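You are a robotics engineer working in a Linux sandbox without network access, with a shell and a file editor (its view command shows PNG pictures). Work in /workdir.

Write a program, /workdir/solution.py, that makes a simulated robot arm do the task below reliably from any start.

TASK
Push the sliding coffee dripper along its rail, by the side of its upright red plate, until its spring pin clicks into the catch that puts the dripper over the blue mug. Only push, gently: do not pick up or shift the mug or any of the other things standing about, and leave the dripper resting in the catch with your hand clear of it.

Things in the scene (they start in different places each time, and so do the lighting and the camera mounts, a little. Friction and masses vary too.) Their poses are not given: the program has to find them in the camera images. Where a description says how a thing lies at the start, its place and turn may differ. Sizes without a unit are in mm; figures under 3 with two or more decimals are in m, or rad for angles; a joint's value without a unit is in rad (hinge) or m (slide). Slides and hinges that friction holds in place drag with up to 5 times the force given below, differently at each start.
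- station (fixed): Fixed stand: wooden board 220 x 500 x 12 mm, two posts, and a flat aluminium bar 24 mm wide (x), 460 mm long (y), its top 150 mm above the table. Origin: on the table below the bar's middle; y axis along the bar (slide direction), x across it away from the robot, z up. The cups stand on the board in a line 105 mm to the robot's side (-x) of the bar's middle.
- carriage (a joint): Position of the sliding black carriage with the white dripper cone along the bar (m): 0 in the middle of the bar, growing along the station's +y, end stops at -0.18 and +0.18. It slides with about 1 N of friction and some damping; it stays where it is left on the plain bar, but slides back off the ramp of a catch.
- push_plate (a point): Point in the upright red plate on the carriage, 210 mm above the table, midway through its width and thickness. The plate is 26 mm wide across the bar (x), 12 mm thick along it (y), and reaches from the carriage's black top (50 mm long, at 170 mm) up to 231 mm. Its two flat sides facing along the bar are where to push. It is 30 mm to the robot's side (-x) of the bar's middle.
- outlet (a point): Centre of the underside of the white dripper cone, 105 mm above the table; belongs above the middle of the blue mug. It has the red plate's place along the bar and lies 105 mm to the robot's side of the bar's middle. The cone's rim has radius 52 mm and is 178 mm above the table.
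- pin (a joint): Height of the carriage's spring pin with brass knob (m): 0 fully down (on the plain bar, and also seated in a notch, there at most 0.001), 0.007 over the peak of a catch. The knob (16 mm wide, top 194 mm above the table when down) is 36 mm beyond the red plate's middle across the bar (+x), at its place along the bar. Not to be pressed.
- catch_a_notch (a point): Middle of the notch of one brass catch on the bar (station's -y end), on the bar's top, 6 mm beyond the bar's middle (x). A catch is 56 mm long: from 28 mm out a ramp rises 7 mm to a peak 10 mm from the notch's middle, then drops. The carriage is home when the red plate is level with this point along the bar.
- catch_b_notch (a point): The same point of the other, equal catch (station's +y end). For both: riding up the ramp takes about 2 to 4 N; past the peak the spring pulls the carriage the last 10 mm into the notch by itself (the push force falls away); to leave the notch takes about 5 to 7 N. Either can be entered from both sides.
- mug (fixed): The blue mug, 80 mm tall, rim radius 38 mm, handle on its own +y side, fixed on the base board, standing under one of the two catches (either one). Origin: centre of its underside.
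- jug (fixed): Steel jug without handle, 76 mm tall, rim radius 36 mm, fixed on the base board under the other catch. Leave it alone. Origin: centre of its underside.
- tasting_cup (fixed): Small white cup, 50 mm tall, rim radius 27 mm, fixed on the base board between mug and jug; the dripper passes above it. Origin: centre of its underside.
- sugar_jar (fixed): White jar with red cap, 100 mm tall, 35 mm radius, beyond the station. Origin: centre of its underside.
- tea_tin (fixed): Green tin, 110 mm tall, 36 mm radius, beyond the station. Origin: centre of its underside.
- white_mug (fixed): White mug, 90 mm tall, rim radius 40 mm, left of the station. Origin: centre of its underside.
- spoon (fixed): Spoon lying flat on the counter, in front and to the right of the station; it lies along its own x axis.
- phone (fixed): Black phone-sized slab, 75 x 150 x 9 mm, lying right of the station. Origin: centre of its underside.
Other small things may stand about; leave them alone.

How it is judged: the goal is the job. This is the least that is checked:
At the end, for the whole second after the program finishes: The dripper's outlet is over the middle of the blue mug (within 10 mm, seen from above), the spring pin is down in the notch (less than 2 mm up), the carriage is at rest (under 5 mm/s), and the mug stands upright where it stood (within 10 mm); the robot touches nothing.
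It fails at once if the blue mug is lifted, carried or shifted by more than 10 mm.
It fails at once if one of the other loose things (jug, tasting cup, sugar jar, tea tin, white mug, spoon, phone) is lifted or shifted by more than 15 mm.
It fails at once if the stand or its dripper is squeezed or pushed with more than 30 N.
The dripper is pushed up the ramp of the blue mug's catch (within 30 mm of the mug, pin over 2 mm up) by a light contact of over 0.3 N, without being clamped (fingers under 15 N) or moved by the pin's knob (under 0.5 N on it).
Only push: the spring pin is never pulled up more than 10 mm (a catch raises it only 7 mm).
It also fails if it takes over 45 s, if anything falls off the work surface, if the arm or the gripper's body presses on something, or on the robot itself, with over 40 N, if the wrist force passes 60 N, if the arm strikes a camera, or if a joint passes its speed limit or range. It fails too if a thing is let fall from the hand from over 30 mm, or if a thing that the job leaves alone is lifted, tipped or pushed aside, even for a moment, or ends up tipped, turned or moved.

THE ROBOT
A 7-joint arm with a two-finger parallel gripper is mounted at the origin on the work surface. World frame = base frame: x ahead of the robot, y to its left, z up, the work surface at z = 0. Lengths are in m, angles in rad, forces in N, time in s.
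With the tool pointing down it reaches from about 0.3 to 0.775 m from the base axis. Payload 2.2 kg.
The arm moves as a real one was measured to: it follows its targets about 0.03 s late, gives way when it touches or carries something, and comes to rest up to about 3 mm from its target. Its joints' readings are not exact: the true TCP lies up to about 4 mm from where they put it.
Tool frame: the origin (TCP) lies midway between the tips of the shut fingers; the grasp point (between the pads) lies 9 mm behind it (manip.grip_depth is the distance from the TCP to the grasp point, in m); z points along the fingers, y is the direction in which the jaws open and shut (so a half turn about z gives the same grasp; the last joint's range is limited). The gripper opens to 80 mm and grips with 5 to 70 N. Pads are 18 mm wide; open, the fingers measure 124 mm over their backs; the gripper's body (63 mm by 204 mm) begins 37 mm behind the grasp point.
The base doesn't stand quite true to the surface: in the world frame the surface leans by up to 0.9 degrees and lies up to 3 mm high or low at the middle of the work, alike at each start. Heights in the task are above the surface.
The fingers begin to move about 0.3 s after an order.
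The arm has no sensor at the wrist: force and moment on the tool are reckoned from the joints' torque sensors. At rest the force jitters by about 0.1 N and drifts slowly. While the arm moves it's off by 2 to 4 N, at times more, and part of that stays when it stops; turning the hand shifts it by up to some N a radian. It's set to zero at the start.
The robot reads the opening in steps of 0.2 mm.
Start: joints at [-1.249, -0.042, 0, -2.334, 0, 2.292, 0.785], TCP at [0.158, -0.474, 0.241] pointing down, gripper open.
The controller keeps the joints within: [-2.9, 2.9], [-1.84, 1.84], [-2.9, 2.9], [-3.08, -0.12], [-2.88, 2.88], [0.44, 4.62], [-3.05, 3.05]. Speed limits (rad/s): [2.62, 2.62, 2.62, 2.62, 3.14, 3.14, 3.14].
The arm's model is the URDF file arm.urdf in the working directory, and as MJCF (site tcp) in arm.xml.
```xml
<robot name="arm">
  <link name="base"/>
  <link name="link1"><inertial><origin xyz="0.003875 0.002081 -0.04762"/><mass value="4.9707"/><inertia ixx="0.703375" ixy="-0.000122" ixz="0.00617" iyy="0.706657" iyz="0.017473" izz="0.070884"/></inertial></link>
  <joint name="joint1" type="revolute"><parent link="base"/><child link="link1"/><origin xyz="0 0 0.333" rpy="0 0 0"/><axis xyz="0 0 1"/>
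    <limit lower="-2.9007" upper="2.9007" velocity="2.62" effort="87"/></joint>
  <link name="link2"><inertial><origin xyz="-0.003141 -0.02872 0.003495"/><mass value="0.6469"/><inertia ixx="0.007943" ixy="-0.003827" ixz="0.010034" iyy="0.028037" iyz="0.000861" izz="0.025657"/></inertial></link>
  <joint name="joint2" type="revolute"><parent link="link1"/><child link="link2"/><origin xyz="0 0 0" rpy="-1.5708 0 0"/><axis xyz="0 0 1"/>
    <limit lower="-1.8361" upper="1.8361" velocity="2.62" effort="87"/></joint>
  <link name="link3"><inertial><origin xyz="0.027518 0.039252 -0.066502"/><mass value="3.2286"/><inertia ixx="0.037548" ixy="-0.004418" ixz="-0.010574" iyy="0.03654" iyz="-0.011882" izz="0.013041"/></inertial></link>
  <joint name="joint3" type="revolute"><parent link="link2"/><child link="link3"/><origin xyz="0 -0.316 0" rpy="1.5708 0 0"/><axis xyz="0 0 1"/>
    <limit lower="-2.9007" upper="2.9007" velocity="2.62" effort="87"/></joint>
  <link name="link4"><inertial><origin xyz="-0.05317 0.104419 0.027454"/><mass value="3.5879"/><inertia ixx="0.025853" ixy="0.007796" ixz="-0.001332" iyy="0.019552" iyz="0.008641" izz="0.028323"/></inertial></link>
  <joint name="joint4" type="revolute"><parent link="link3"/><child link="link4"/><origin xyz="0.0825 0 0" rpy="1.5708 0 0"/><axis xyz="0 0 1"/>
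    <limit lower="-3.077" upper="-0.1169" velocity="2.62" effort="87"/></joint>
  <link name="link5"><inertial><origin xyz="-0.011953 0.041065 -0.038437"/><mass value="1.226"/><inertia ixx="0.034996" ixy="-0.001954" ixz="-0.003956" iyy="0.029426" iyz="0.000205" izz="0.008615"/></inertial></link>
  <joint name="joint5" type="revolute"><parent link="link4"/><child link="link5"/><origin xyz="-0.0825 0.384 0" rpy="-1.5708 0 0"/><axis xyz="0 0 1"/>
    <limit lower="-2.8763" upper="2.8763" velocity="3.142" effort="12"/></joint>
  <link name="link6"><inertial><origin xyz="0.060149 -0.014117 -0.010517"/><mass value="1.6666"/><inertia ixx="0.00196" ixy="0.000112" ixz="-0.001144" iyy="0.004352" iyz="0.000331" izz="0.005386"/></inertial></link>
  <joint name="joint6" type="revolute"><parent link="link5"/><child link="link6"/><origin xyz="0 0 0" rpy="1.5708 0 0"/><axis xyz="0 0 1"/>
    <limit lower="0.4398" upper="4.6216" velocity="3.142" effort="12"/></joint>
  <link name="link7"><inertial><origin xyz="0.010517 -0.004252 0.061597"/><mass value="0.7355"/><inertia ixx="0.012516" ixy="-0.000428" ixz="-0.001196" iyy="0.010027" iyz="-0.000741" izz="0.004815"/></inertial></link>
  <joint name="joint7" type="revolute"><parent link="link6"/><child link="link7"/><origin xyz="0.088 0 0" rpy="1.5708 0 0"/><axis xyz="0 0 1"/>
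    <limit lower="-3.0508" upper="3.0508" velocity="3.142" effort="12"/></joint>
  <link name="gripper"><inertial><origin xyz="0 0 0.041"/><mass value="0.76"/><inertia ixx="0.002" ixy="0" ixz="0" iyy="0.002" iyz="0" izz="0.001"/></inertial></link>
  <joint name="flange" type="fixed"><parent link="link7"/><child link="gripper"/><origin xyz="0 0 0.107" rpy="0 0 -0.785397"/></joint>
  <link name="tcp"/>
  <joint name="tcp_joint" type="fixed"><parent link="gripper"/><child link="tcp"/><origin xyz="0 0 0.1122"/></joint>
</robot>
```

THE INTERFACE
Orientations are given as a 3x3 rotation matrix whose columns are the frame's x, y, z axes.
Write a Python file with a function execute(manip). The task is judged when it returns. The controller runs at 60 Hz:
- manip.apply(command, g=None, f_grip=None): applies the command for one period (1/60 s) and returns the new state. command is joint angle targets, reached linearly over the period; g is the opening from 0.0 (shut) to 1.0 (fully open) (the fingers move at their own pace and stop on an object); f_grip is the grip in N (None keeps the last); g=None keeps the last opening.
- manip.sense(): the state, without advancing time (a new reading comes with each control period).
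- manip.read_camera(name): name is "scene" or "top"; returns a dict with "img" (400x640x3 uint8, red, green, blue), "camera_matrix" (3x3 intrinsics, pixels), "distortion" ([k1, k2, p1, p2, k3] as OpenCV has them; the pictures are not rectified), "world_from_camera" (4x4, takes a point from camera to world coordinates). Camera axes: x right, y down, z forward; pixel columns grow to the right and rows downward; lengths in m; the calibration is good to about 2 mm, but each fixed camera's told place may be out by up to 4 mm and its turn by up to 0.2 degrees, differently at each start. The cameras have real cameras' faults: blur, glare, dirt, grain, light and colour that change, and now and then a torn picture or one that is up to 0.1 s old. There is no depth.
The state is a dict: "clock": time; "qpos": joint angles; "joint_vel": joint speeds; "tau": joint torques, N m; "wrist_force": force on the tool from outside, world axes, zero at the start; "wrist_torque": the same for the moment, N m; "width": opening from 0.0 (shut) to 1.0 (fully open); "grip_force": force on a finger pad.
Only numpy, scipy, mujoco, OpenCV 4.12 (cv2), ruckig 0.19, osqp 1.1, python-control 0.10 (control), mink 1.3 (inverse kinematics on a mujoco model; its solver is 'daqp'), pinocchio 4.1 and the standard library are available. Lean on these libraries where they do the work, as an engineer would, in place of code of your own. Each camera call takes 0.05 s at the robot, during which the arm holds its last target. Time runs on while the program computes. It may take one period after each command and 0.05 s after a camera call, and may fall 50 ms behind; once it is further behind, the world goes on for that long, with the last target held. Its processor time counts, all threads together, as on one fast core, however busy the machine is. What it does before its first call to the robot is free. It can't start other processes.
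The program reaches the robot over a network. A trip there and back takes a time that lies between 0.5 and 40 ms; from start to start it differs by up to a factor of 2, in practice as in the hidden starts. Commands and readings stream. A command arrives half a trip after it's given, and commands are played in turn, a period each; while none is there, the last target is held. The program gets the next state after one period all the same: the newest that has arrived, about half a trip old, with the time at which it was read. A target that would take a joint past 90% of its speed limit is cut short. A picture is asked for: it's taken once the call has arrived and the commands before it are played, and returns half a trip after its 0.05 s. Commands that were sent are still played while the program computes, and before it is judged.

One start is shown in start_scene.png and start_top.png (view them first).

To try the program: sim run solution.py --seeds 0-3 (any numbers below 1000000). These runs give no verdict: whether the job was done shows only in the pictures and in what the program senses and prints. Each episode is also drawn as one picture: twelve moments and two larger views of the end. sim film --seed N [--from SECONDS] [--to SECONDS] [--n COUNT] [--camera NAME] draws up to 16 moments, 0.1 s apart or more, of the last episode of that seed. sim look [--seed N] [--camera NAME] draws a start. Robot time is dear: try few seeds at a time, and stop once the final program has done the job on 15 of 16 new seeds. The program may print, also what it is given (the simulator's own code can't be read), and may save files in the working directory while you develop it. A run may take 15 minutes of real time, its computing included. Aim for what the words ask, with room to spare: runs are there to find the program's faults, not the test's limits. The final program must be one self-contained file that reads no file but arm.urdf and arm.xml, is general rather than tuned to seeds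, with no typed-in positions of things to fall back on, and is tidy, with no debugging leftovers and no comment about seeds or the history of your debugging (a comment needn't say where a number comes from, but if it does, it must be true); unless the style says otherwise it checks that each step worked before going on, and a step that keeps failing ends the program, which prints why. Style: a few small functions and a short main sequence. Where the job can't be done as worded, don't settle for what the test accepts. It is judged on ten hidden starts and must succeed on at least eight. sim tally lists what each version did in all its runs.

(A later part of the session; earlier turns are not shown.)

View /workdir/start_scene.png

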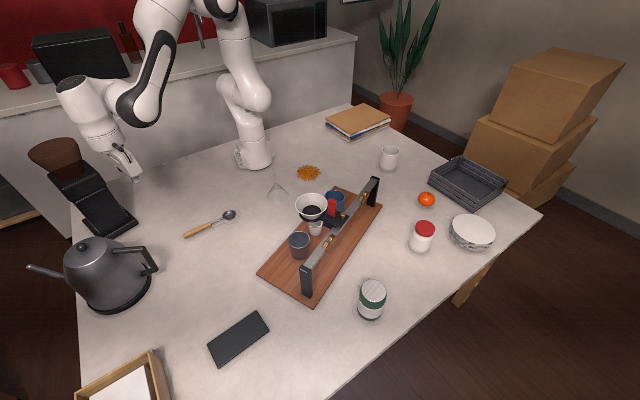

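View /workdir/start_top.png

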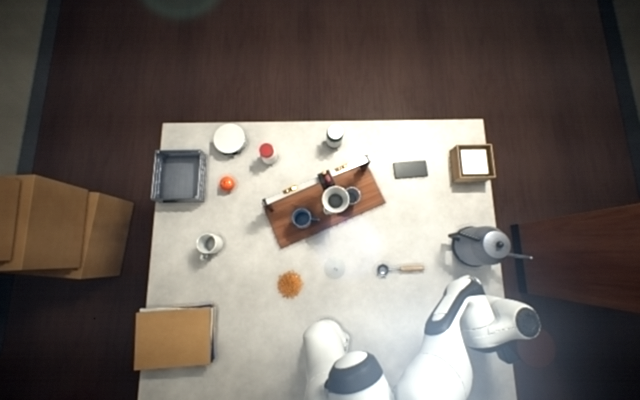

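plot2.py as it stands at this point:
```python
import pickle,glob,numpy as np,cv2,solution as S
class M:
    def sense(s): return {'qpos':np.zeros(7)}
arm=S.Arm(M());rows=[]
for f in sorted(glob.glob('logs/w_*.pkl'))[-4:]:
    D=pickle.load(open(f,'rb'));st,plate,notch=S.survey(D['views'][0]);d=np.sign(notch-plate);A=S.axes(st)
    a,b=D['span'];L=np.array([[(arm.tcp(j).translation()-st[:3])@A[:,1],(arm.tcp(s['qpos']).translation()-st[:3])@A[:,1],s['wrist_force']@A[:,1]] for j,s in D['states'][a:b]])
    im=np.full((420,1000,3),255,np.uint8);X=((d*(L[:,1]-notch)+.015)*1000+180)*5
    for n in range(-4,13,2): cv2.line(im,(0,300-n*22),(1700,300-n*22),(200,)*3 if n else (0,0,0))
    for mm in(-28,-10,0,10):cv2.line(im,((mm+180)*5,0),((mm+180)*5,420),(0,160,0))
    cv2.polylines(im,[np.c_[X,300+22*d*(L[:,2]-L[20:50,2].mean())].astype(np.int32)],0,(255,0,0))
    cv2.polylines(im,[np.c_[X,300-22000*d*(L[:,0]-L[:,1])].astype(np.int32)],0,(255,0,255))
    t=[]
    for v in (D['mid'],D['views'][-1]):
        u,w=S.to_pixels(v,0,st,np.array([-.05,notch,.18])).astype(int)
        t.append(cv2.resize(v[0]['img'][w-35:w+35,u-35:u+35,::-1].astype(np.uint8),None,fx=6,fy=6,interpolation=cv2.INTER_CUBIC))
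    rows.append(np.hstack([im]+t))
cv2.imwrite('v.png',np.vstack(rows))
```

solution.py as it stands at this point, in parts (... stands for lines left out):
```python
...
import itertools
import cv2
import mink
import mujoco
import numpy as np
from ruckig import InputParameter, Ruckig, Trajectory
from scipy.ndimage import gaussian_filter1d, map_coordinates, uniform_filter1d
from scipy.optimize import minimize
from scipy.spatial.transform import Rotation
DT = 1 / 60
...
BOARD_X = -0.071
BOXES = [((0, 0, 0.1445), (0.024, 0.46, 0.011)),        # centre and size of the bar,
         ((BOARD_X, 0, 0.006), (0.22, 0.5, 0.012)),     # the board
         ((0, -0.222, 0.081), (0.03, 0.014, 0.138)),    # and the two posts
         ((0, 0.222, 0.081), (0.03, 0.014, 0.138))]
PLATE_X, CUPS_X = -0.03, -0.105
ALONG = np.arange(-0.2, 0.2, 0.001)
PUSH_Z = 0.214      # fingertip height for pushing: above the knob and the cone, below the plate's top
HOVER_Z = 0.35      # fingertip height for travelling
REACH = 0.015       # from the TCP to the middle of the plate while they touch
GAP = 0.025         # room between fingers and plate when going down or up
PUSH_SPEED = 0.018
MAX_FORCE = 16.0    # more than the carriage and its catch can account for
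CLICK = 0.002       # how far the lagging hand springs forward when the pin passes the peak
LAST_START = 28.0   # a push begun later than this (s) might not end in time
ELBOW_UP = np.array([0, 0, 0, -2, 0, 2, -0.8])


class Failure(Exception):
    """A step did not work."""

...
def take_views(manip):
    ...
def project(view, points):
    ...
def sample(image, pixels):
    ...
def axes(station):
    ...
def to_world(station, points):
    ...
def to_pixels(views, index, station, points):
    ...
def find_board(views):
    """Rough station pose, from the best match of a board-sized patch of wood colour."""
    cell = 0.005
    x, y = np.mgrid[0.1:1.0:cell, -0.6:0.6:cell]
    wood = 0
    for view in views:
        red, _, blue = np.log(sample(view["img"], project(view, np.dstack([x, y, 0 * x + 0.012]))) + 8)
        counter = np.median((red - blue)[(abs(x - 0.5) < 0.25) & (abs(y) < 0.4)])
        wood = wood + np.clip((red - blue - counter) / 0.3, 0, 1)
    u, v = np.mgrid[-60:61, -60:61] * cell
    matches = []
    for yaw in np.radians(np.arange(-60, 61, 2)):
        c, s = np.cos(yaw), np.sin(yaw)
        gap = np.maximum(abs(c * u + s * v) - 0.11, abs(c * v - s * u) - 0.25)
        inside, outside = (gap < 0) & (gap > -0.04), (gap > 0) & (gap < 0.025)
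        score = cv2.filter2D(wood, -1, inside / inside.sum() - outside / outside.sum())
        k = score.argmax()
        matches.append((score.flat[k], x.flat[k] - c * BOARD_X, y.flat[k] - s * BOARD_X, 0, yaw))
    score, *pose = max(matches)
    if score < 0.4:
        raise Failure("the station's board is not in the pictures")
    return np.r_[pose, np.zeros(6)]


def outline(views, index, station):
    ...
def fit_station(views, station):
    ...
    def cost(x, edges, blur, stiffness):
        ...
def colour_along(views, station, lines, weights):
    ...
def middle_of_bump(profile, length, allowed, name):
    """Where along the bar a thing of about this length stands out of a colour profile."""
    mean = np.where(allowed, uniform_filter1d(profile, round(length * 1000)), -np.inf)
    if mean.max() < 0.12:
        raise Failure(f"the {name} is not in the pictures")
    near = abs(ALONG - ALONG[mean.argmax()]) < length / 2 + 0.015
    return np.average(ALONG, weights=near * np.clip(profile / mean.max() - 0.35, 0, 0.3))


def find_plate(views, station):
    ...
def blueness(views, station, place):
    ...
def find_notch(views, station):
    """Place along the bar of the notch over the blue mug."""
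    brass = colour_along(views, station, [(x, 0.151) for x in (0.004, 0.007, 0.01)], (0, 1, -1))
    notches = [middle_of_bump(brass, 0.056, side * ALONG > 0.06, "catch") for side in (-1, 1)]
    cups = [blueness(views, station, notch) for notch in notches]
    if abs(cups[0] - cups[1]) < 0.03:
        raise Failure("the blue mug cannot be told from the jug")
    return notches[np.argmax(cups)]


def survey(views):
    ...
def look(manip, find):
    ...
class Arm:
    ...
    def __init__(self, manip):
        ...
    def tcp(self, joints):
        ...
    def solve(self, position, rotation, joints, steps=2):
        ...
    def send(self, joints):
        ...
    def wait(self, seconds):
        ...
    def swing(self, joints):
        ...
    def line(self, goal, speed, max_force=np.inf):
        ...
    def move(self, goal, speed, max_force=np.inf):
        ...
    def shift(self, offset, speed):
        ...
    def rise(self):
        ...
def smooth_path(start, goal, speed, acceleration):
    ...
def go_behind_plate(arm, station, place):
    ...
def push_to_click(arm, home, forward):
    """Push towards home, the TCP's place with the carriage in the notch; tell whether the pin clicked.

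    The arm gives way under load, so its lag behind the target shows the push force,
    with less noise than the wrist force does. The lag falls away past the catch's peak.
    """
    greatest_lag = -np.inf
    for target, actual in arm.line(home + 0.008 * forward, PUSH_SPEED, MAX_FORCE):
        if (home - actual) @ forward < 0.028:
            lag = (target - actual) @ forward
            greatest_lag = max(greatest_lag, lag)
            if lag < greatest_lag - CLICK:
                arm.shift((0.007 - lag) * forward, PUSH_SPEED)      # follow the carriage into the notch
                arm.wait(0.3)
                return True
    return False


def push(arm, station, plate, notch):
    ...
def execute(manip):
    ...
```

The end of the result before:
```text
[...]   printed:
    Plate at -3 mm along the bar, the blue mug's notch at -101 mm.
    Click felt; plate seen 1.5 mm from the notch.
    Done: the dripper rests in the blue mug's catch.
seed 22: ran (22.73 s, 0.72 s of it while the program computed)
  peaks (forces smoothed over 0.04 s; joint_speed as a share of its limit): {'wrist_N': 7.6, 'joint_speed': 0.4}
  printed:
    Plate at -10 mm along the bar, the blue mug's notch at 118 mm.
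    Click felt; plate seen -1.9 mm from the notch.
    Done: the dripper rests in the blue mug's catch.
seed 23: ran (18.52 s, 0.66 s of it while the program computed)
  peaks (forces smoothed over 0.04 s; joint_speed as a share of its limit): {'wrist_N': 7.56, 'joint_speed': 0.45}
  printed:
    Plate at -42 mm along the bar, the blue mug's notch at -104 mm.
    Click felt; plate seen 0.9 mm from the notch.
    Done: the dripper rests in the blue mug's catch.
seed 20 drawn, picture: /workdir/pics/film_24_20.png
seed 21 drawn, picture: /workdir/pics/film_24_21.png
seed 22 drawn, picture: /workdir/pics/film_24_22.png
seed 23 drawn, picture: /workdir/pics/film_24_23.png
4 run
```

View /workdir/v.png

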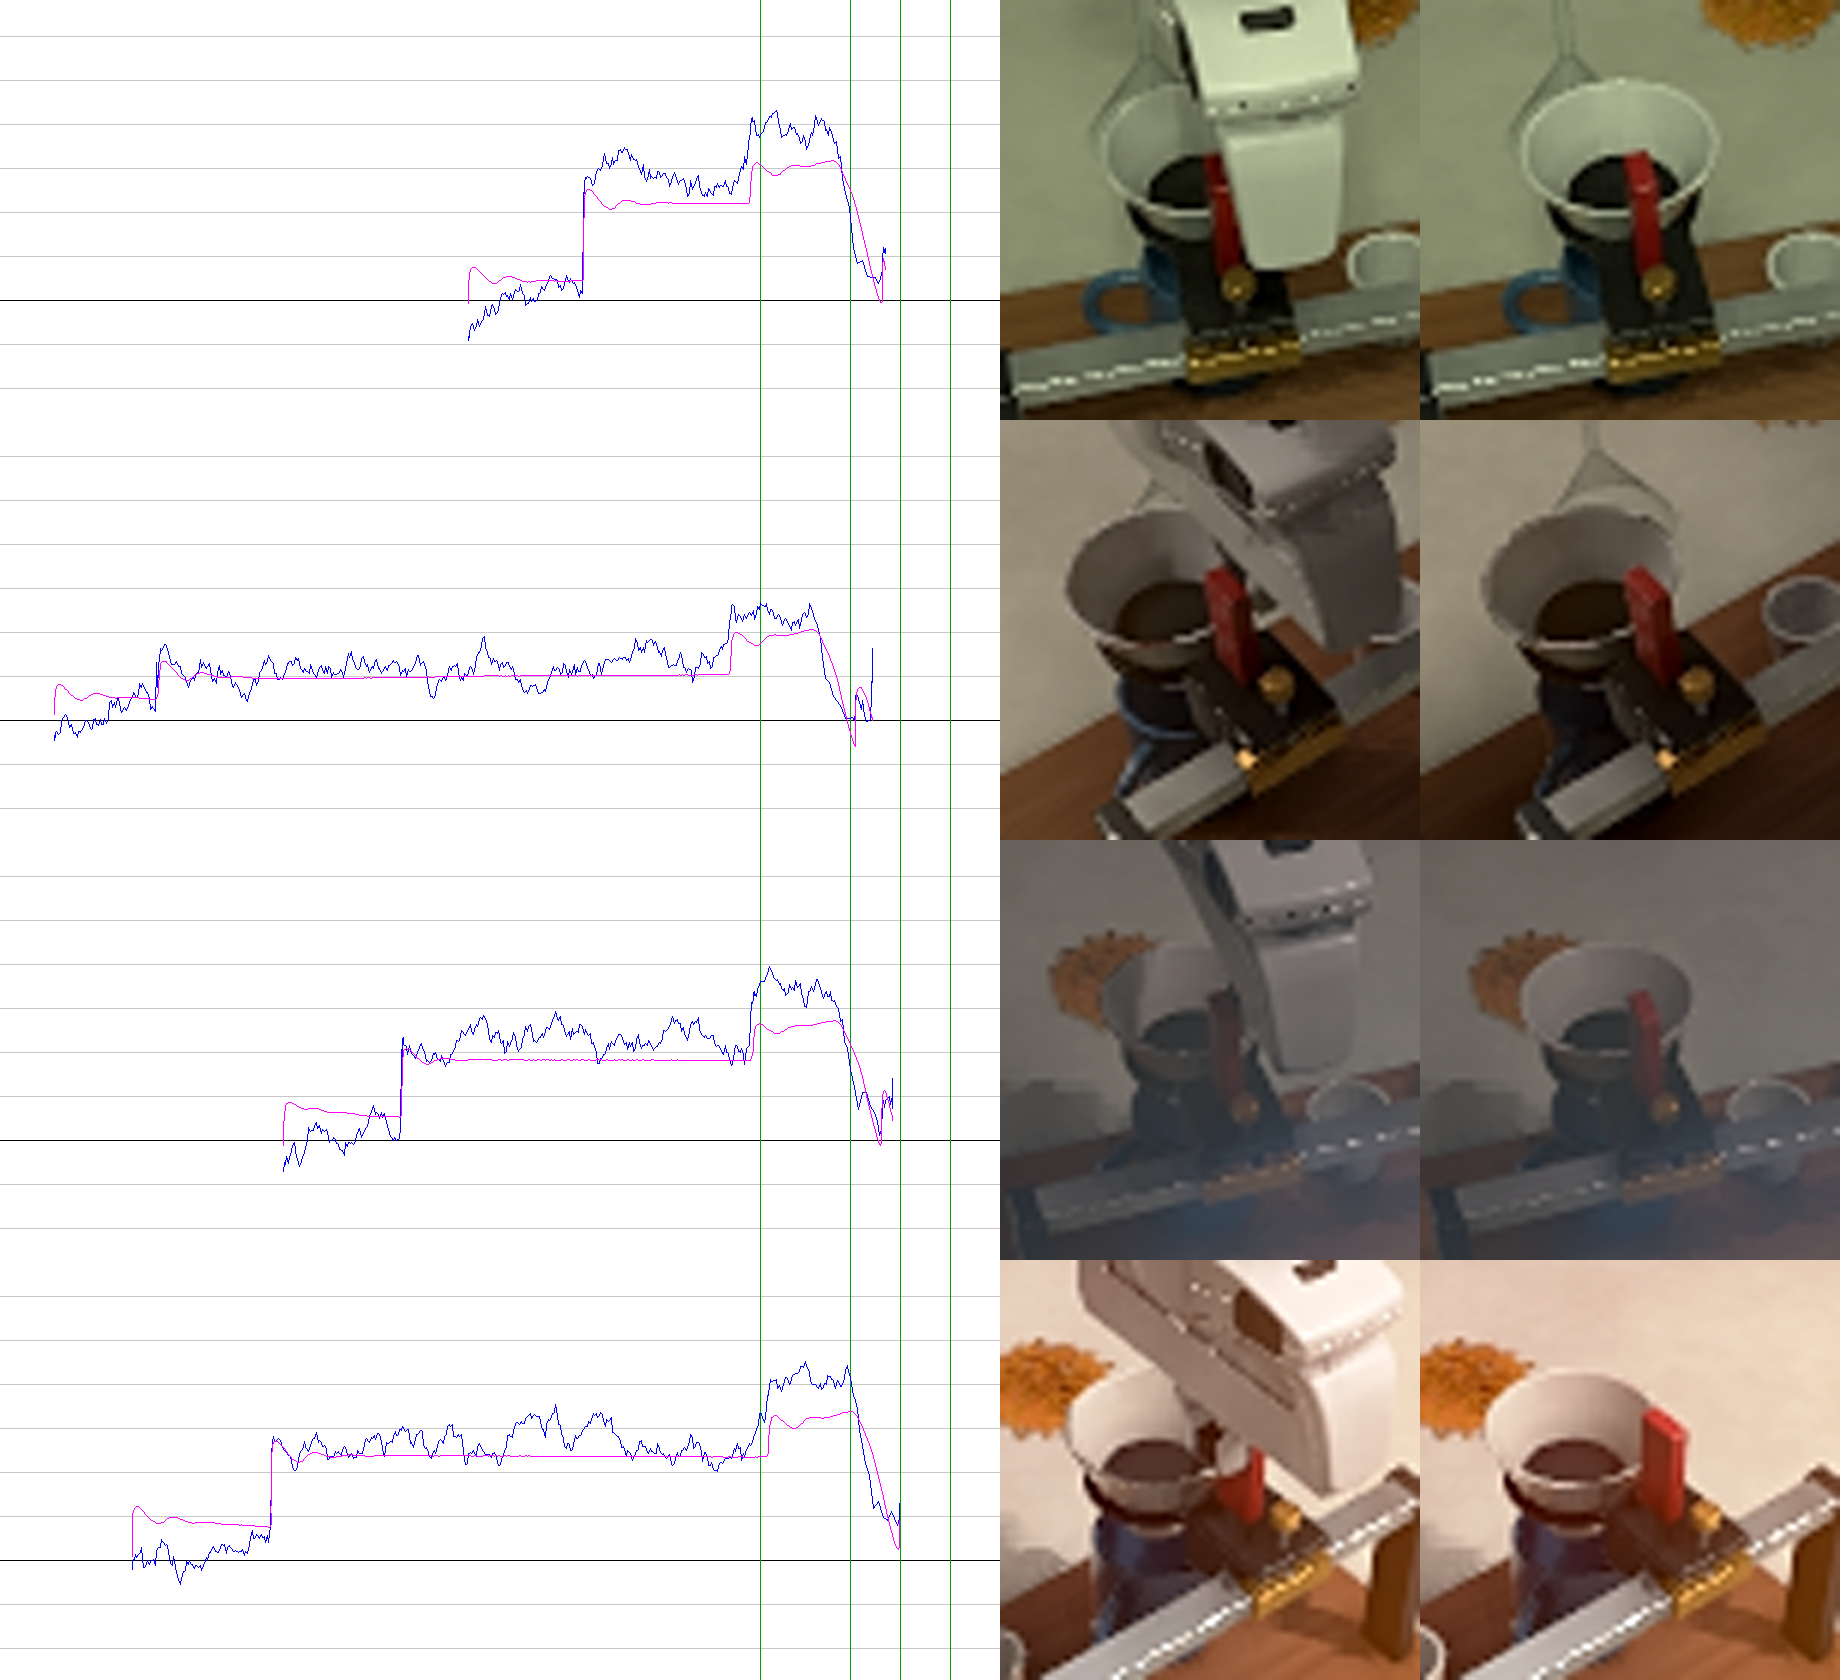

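```bash
cd /workdir; cat > t_marg.py <<'E'
import solution as S, dev, numpy as np, pickle,glob,cv2
from scipy.ndimage import uniform_filter1d
V=[dev.load(f) for f in dev.fs]+[pickle.load(open(f,'rb'))['views'][0] for f in sorted(glob.glob('logs/w_*'))]
m=S.middle_of_bump;rec=[]
def mb(p,l,a,n):
    mean=np.where(a,uniform_filter1d(p,round(l*1000)),-9);k=mean.argmax()
    rec.append((round(mean[k],2),round(mean[abs(S.ALONG-S.ALONG[k])>l*.8+.01].max(),2)));return m(p,l,a,n)
S.middle_of_bump=mb
bl=S.blueness
def b2(*a): r=bl(*a);rec.append((round(r,2),));return r
S.blueness=b2
for i,v in enumerate(V):
    rec.clear();st,p,n=S.survey(v);line=f"{i} {[tuple(map(float,r)) for r in rec]} {p*1000:.1f} {n*1000:.1f} | veiled:"
    for keep in((.35,1),(.4,.3)):
        vv=[dict(c,img=(c['img']*k+(1-k)*np.float32([170,175,190])).astype(np.float32)) for c,k in zip(v,keep)]
        try: s2,p2,n2=S.survey(vv);line+=f" ({np.abs(s2-st)[:3].max()*1000:.1f} {(p2-p)*1000:.1f} {(n2-n)*1000:.1f})"
        except S.Failure as e: line+=' '+str(e)[:16]
    print(line)
E
python3 t_marg.py
```

```text
0 [(1.09, 0.49), (0.44, -0.06), (0.46, 0.13), (0.5400000214576721,), (-0.18000000715255737,)] 37.2 -110.1 | veiled: (0.9 0.0 0.4) (0.6 0.6 0.6)
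1 [(1.42, 0.74), (0.47, 0.0), (0.45, -0.04), (-0.10999999940395355,), (0.03999999910593033,)] 6.8 102.1 | veiled: (0.9 -1.3 -0.3) the catch is not
2 [(1.21, 0.57), (0.31, -0.05), (0.38, 0.01), (0.05000000074505806,), (0.25999999046325684,)] 18.4 99.5 | veiled: (0.7 -0.4 0.6) the catch is not
3 [(0.58, 0.3), (0.35, -0.01), (0.33, -0.01), (0.38999998569488525,), (0.009999999776482582,)] -14.1 -106.3 | veiled: (0.7 1.6 1.2) the station's bo
4 [(1.15, 0.46), (0.51, 0.0), (0.54, 0.01), (-0.05999999865889549,), (0.47999998927116394,)] -0.8 118.4 | veiled: (0.1 1.9 -0.7) the station's bo
5 [(1.31, 0.08), (0.43, -0.0), (0.5, 0.01), (-0.10000000149011612,), (0.6200000047683716,)] 1.6 115.3 | veiled: (0.2 0.6 0.9) the station's bo
6 [(1.25, 0.25), (0.47, 0.01), (0.41, 0.03), (0.8500000238418579,), (0.03999999910593033,)] 34.3 -122.1 | veiled: (0.9 0.1 1.3) the station's bo
7 [(1.77, 1.02), (0.48, -0.03), (0.48, 0.01), (0.7900000214576721,), (-0.09000000357627869,)] 0.8 -114.6 | veiled: (0.6 0.9 0.8) the catch is not
8 [(1.68, 0.48), (0.52, 0.08), (0.52, 0.01), (0.019999999552965164,), (0.75,)] -29.7 115.6 | veiled: (0.7 1.3 -0.5) the station's bo
9 [(0.86, 0.33), (0.47, -0.0), (0.41, -0.01), (0.10000000149011612,), (0.6800000071525574,)] -17.2 133.3 | veiled: (0.6 -0.6 0.4) (0.1 1.1 -0.0)
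10 [(1.08, 0.16), (0.52, -0.0), (0.45, 0.04), (0.6499999761581421,), (-0.0,)] 36.7 -103.4 | veiled: (0.7 0.2 0.7) (1.5 -0.5 -0.0)
11 [(0.77, 0.07), (0.34, -0.01), (0.45, 0.01), (-0.029999999329447746,), (0.5,)] 6.4 121.1 | veiled: the station's bo the station's bo
12 [(1.2, 0.17), (0.38, -0.0), (0.29, 0.16), (0.7599999904632568,), (-0.0,)] 37.3 -127.3 | veiled: (0.9 -0.9 5.9) the catch is not
13 [(1.49, 0.14), (0.46, 0.06), (0.48, -0.01), (-0.019999999552965164,), (0.5400000214576721,)] -42.9 119.6 | veiled: (0.4 0.7 -0.6) the station's bo
14 [(1.14, 0.12), (0.52, 0.01), (0.44, 0.08), (0.6299999952316284,), (0.03999999910593033,)] 43.1 -101.8 | veiled: (1.1 0.8 0.7) the station's bo
15 [(1.33, 0.1), (0.35, -0.07), (0.46, 0.04), (-0.019999999552965164,), (0.6100000143051147,)] 25.2 133.5 | veiled: (1.8 0.9 2.4) the station's bo
16 [(0.93, 0.06), (0.6, -0.01), (0.62, 0.01), (0.27000001072883606,), (-0.12999999523162842,)] -42.2 -103.7 | veiled: (0.7 -1.0 3.3) the station's bo
17 [(1.48, 0.33), (0.47, -0.0), (0.46, 0.01), (0.699999988079071,), (0.10000000149011612,)] 10.9 -133.0 | veiled: (0.4 0.4 -0.7) the station's bo
18 [(0.67, 0.31), (0.17, 0.01), (0.14, -0.1), (0.4099999964237213,), (0.019999999552965164,)] -2.7 -101.3 | veiled: the catch is not the station's bo
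19 [(1.23, 0.27), (0.52, 0.01), (0.49, -0.02), (-0.05999999865889549,), (0.10000000149011612,)] -9.9 118.4 | veiled: (0.4 -0.1 -0.0) (0.4 1.8 0.2)
```

```bash
cd /workdir; python3 - <<'E'
s=open('solution.py').read()
s=s.replace('''        counter = np.median((red - blue)[(abs(x - 0.5) < 0.25) & (abs(y) < 0.4)])
        wood = wood + np.clip((red - blue - counter) / 0.3, 0, 1)
''','''        counter, warmest = np.percentile((red - blue)[(abs(x - 0.5) < 0.25) & (abs(y) < 0.4)], [50, 92])
        wood = wood + np.clip((red - blue - counter) / np.clip(0.5 * (warmest - counter), 0.05, 0.3), 0, 1)
''')
s=s.replace('mean.max() < 0.12','mean.max() < 0.04').replace('abs(cups[0] - cups[1]) < 0.03','abs(cups[0] - cups[1]) < 0.02')
open('solution.py','w').write(s)
E
python3 t_marg.py | sed 's/\[.*\]//'
```

```text
0  37.2 -110.1 | veiled: (0.9 0.0 0.4) (0.8 0.4 0.5)
1  6.8 102.1 | veiled: (0.6 -1.2 -0.1) (1.1 1.7 -0.2)
2  18.4 99.5 | veiled: (0.6 -0.4 0.6) (0.4 1.3 -0.2)
3  -14.1 -106.2 | veiled: (0.3 1.5 1.1) (0.4 2.2 0.2)
4  -0.8 118.4 | veiled: (0.0 1.9 -0.7) (0.6 0.3 -0.7)
5  1.6 115.3 | veiled: (0.2 0.6 0.9) (1.3 0.8 -0.8)
6  34.3 -122.3 | veiled: (0.7 0.1 1.4) (1.2 0.4 0.4)
7  0.8 -114.6 | veiled: (0.3 1.0 0.9) (0.3 1.4 -0.7)
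8  -29.7 115.6 | veiled: (1.0 1.4 -0.6) (0.9 -0.5 -1.9)
9  -17.2 133.3 | veiled: (0.5 -0.5 0.4) (0.1 1.1 -0.0)
10  36.7 -103.4 | veiled: (0.8 0.3 0.8) (1.5 -0.5 -0.0)
11  6.3 121.1 | veiled: (1.0 2.4 1.0) (0.4 1.0 -0.6)
12  37.3 -127.3 | veiled: (1.3 -1.0 5.9) (1.2 0.1 -0.2)
13  -42.9 119.6 | veiled: (0.6 0.9 -0.5) (0.4 0.4 -0.8)
14  43.1 -101.8 | veiled: (1.1 0.8 0.7) (1.1 0.4 0.2)
15  25.2 133.5 | veiled: (1.5 1.0 2.5) (0.7 0.1 -0.8)
16  -42.2 -103.7 | veiled: (0.8 -0.8 3.3) (0.5 -0.4 -1.2)
17  10.9 -133.0 | veiled: (0.5 0.5 -0.7) (0.4 -1.2 -1.5)
18  -2.7 -101.3 | veiled: (0.3 0.1 -0.1) the catch is not
19  -9.9 118.4 | veiled: (0.7 -0.4 -0.4) (0.9 1.3 -0.2)
```

```bash
cd /workdir; sim run solution.py --seeds 100-107 | tee r1.txt; python3 -c "
import cv2,glob,numpy as np,re
fs=re.findall(r'picture: (\S+)',open('r1.txt').read())
t=[cv2.resize(cv2.imread(f)[675:][90:370,np.r_[150:450,780:1080]],None,fx=1.5,fy=1.5,interpolation=cv2.INTER_CUBIC) for f in fs]
cv2.imwrite('v.png',np.vstack([np.hstack(t[i:i+2]) for i in range(0,len(t),2)]))"
```

View /workdir/v.png

```text
seed 100: ran (19.23 s, 0.8 s of it while the program computed)
  peaks (forces smoothed over 0.04 s; joint_speed as a share of its limit): {'wrist_N': 4.39, 'joint_speed': 0.49}
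  printed:
    Plate at 24 mm along the bar, the blue mug's notch at 105 mm.
    Click felt; plate seen -2.1 mm from the notch.
    Done: the dripper rests in the blue mug's catch.
seed 101: ran (19.82 s, 0.64 s of it while the program computed)
  peaks (forces smoothed over 0.04 s; joint_speed as a share of its limit): {'wrist_N': 6.87, 'joint_speed': 0.4}
  printed:
    Plate at 28 mm along the bar, the blue mug's notch at 105 mm.
    Click felt; plate seen 1.9 mm from the notch.
    Done: the dripper rests in the blue mug's catch.
seed 102: ran (20.29 s, 0.61 s of it while the program computed)
  peaks (forces smoothed over 0.04 s; joint_speed as a share of its limit): {'wrist_N': 4.9, 'joint_speed': 0.49}
  printed:
    Plate at 5 mm along the bar, the blue mug's notch at 108 mm.
    Click felt; plate seen 0.6 mm from the notch.
    Done: the dripper rests in the blue mug's catch.
seed 103: ran (22.49 s, 0.83 s of it while the program computed)
  peaks (forces smoothed over 0.04 s; joint_speed as a share of its limit): {'wrist_N': 7.99, 'joint_speed': 0.4}
  printed:
    Plate at -8 mm along the bar, the blue mug's notch at -131 mm.
    Click felt; plate seen 3.2 mm from the notch.
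    Done: the dripper rests in the blue mug's catch.
seed 104: ran (20.72 s, 0.68 s of it while the program computed)
  peaks (forces smoothed over 0.04 s; joint_speed as a share of its limit): {'wrist_N': 5.8, 'joint_speed': 0.4}
  printed:
    Plate at -4 mm along the bar, the blue mug's notch at -110 mm.
    Click felt; plate seen 2.1 mm from the notch.
    Done: the dripper rests in the blue mug's catch.
seed 105: ran (20.52 s, 0.67 s of it while the program computed)
  peaks (forces smoothed over 0.04 s; joint_speed as a share of its limit): {'wrist_N': 6.68, 'joint_speed': 0.4}
  printed:
    Plate at -28 mm along the bar, the blue mug's notch at -129 mm.
    Click felt; plate seen 0.2 mm from the notch.
    Done: the dripper rests in the blue mug's catch.
seed 106: ran (19.57 s, 0.72 s of it while the program computed)
  peaks (forces smoothed over 0.04 s; joint_speed as a share of its limit): {'wrist_N': 7.62, 'joint_speed': 0.4}
  printed:
    Plate at -44 mm along the bar, the blue mug's notch at -129 mm.
    Click felt; plate seen 2.0 mm from the notch.
    Done: the dripper rests in the blue mug's catch.
seed 107: ran (20.28 s, 0.68 s of it while the program computed)
  peaks (forces smoothed over 0.04 s; joint_speed as a share of its limit): {'wrist_N': 5.22, 'joint_speed': 0.41}
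  printed:
    Plate at 35 mm along the bar, the blue mug's notch at 127 mm.
    Click felt; plate seen 0.7 mm from the notch.
    Done: the dripper rests in the blue mug's catch.
seed 100 drawn, picture: /workdir/pics/film_32_100.png
seed 101 drawn, picture: /workdir/pics/film_32_101.png
seed 102 drawn, picture: /workdir/pics/film_32_102.png
seed 103 drawn, picture: /workdir/pics/film_32_103.png
seed 104 drawn, picture: /workdir/pics/film_32_104.png
seed 105 drawn, picture: /workdir/pics/film_32_105.png
seed 106 drawn, picture: /workdir/pics/film_32_106.png
seed 107 drawn, picture: /workdir/pics/film_32_107.png
8 run
```

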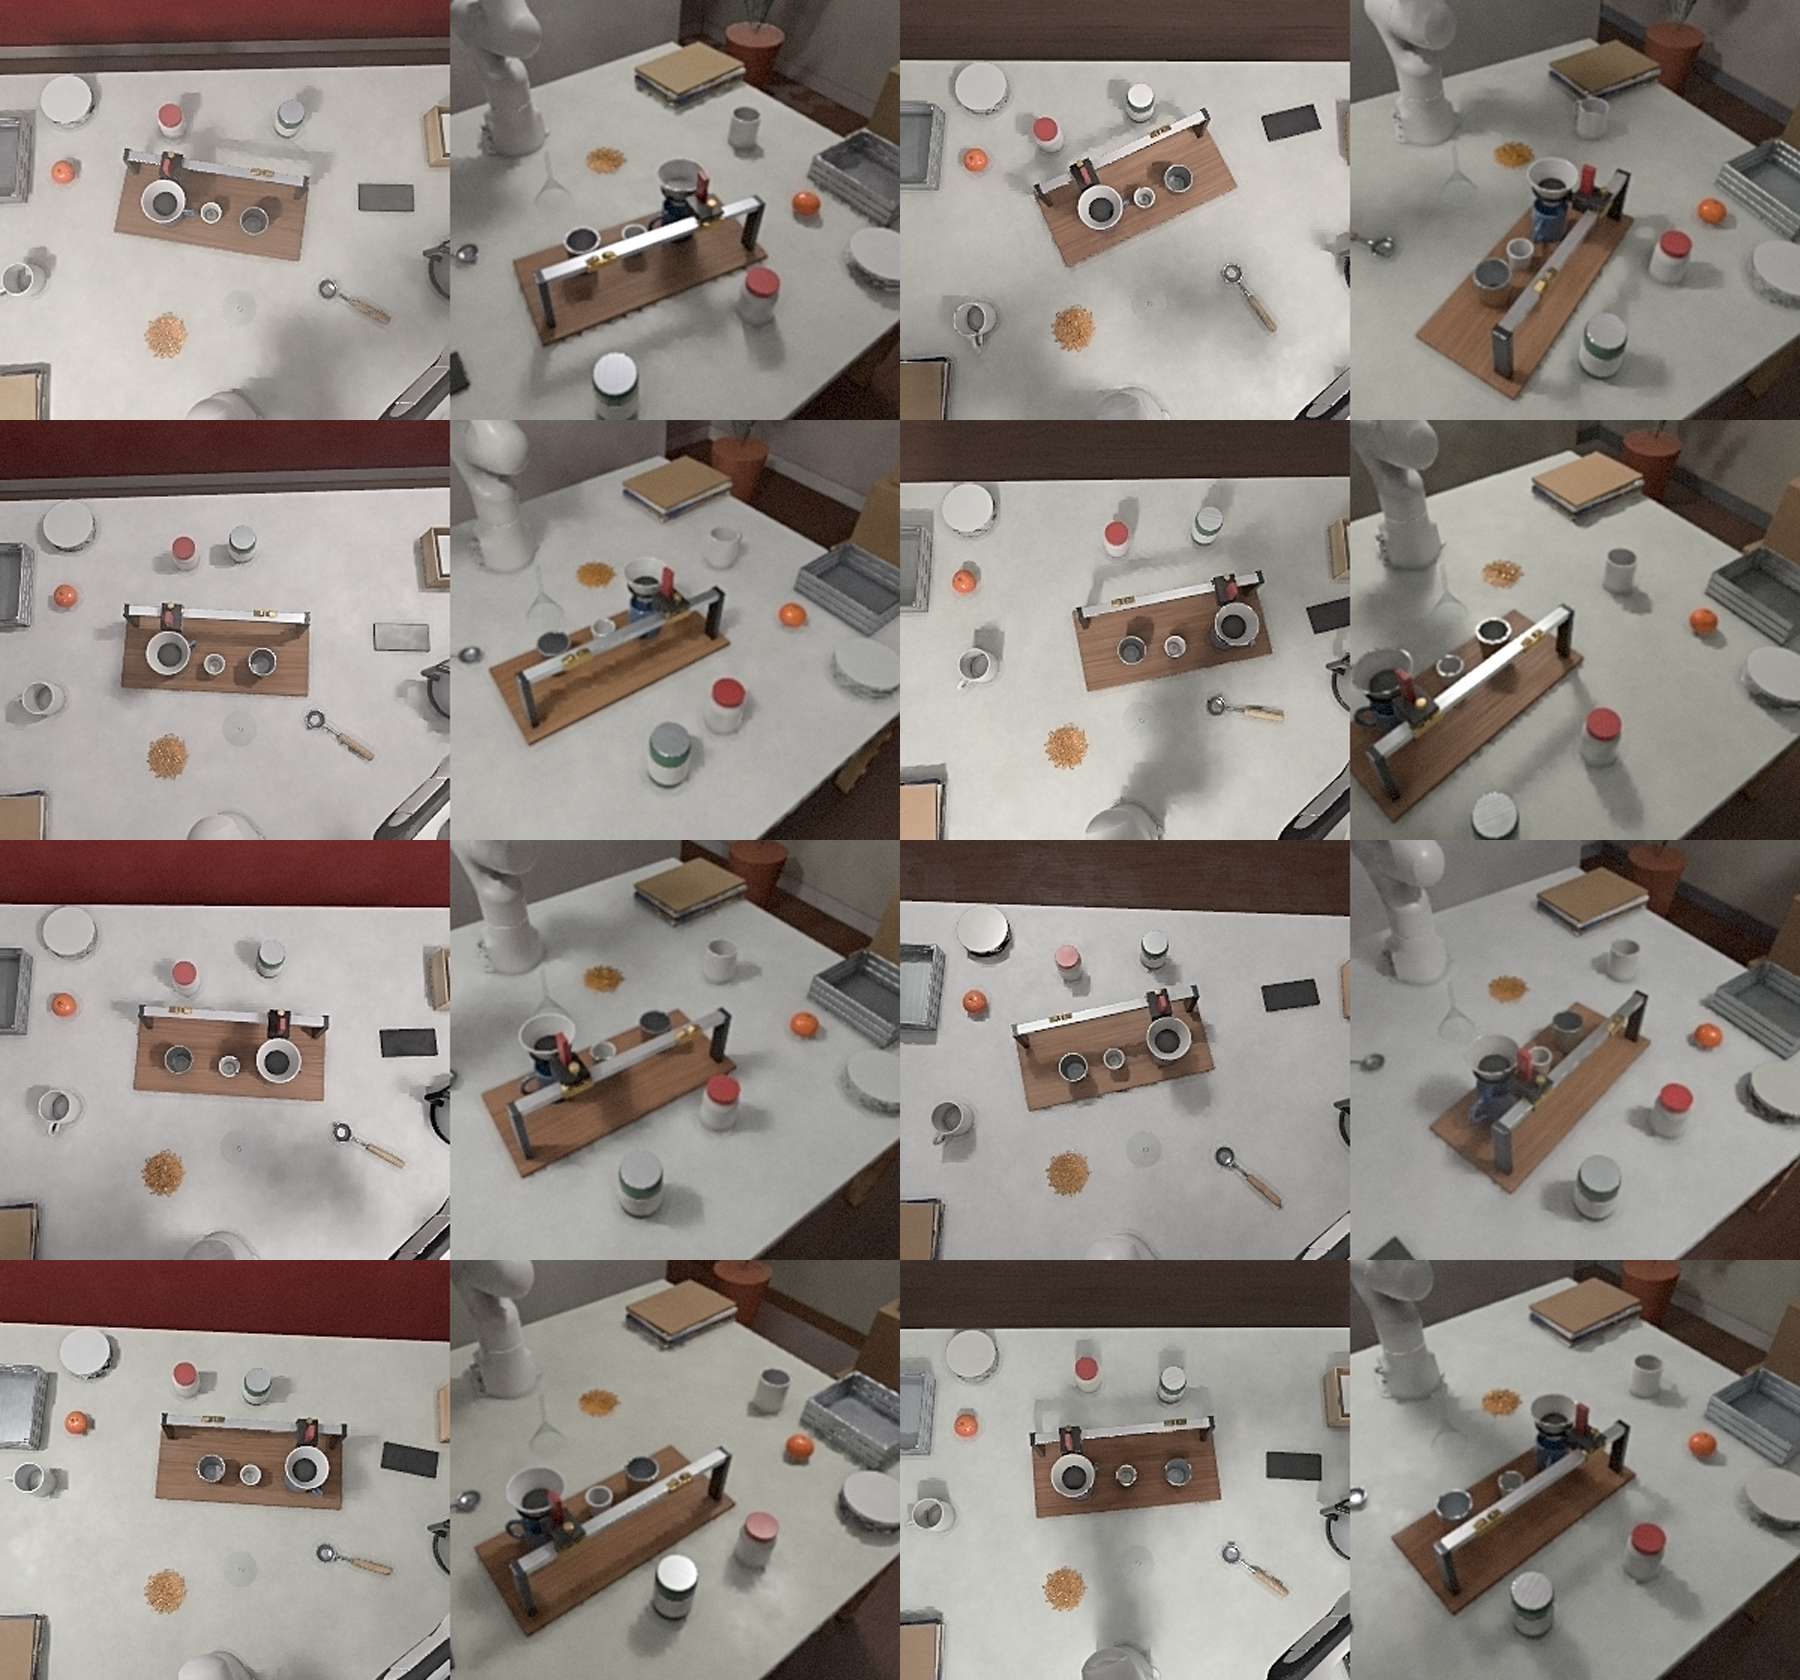

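```bash
cd /workdir; python3 - <<'E'
s=open('solution.py').read()
s=s.replace('''                arm.shift((0.007 - lag) * forward, PUSH_SPEED)      # follow the carriage into the notch
''','''                arm.shift(FOLLOW * forward, PUSH_SPEED)
''')
s=s.replace('''LAST_START =''','''FOLLOW = 0.007      # push on after the click: seats a stiff carriage, too lightly to leave the notch
LAST_START =''',1)
open('solution.py','w').write(s)
E
cat solution.py wrap.txt > exp.py; sim run exp.py --seeds 22,100,103,106 | grep -v drawn; python3 plot2.py
```

View /workdir/v.png

```text
seed 22: ran (22.98 s, 0.72 s of it while the program computed)
  peaks (forces smoothed over 0.04 s; joint_speed as a share of its limit): {'wrist_N': 7.6, 'joint_speed': 0.4}
  printed:
    Plate at -10 mm along the bar, the blue mug's notch at 118 mm.
    Click felt; plate seen 0.4 mm from the notch.
    Done: the dripper rests in the blue mug's catch.
seed 100: ran (19.95 s, 0.8 s of it while the program computed)
  peaks (forces smoothed over 0.04 s; joint_speed as a share of its limit): {'wrist_N': 4.39, 'joint_speed': 0.49}
  printed:
    Plate at 24 mm along the bar, the blue mug's notch at 105 mm.
    Click felt; plate seen -1.6 mm from the notch.
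    Done: the dripper rests in the blue mug's catch.
seed 103: ran (23.38 s, 0.83 s of it while the program computed)
  peaks (forces smoothed over 0.04 s; joint_speed as a share of its limit): {'wrist_N': 7.99, 'joint_speed': 0.4}
  printed:
    Plate at -8 mm along the bar, the blue mug's notch at -131 mm.
    Click felt; plate seen 2.9 mm from the notch.
    Done: the dripper rests in the blue mug's catch.
seed 106: ran (20.42 s, 0.72 s of it while the program computed)
  peaks (forces smoothed over 0.04 s; joint_speed as a share of its limit): {'wrist_N': 7.62, 'joint_speed': 0.4}
  printed:
    Plate at -44 mm along the bar, the blue mug's notch at -129 mm.
    Click felt; plate seen 1.0 mm from the notch.
    Done: the dripper rests in the blue mug's catch.
4 run
```

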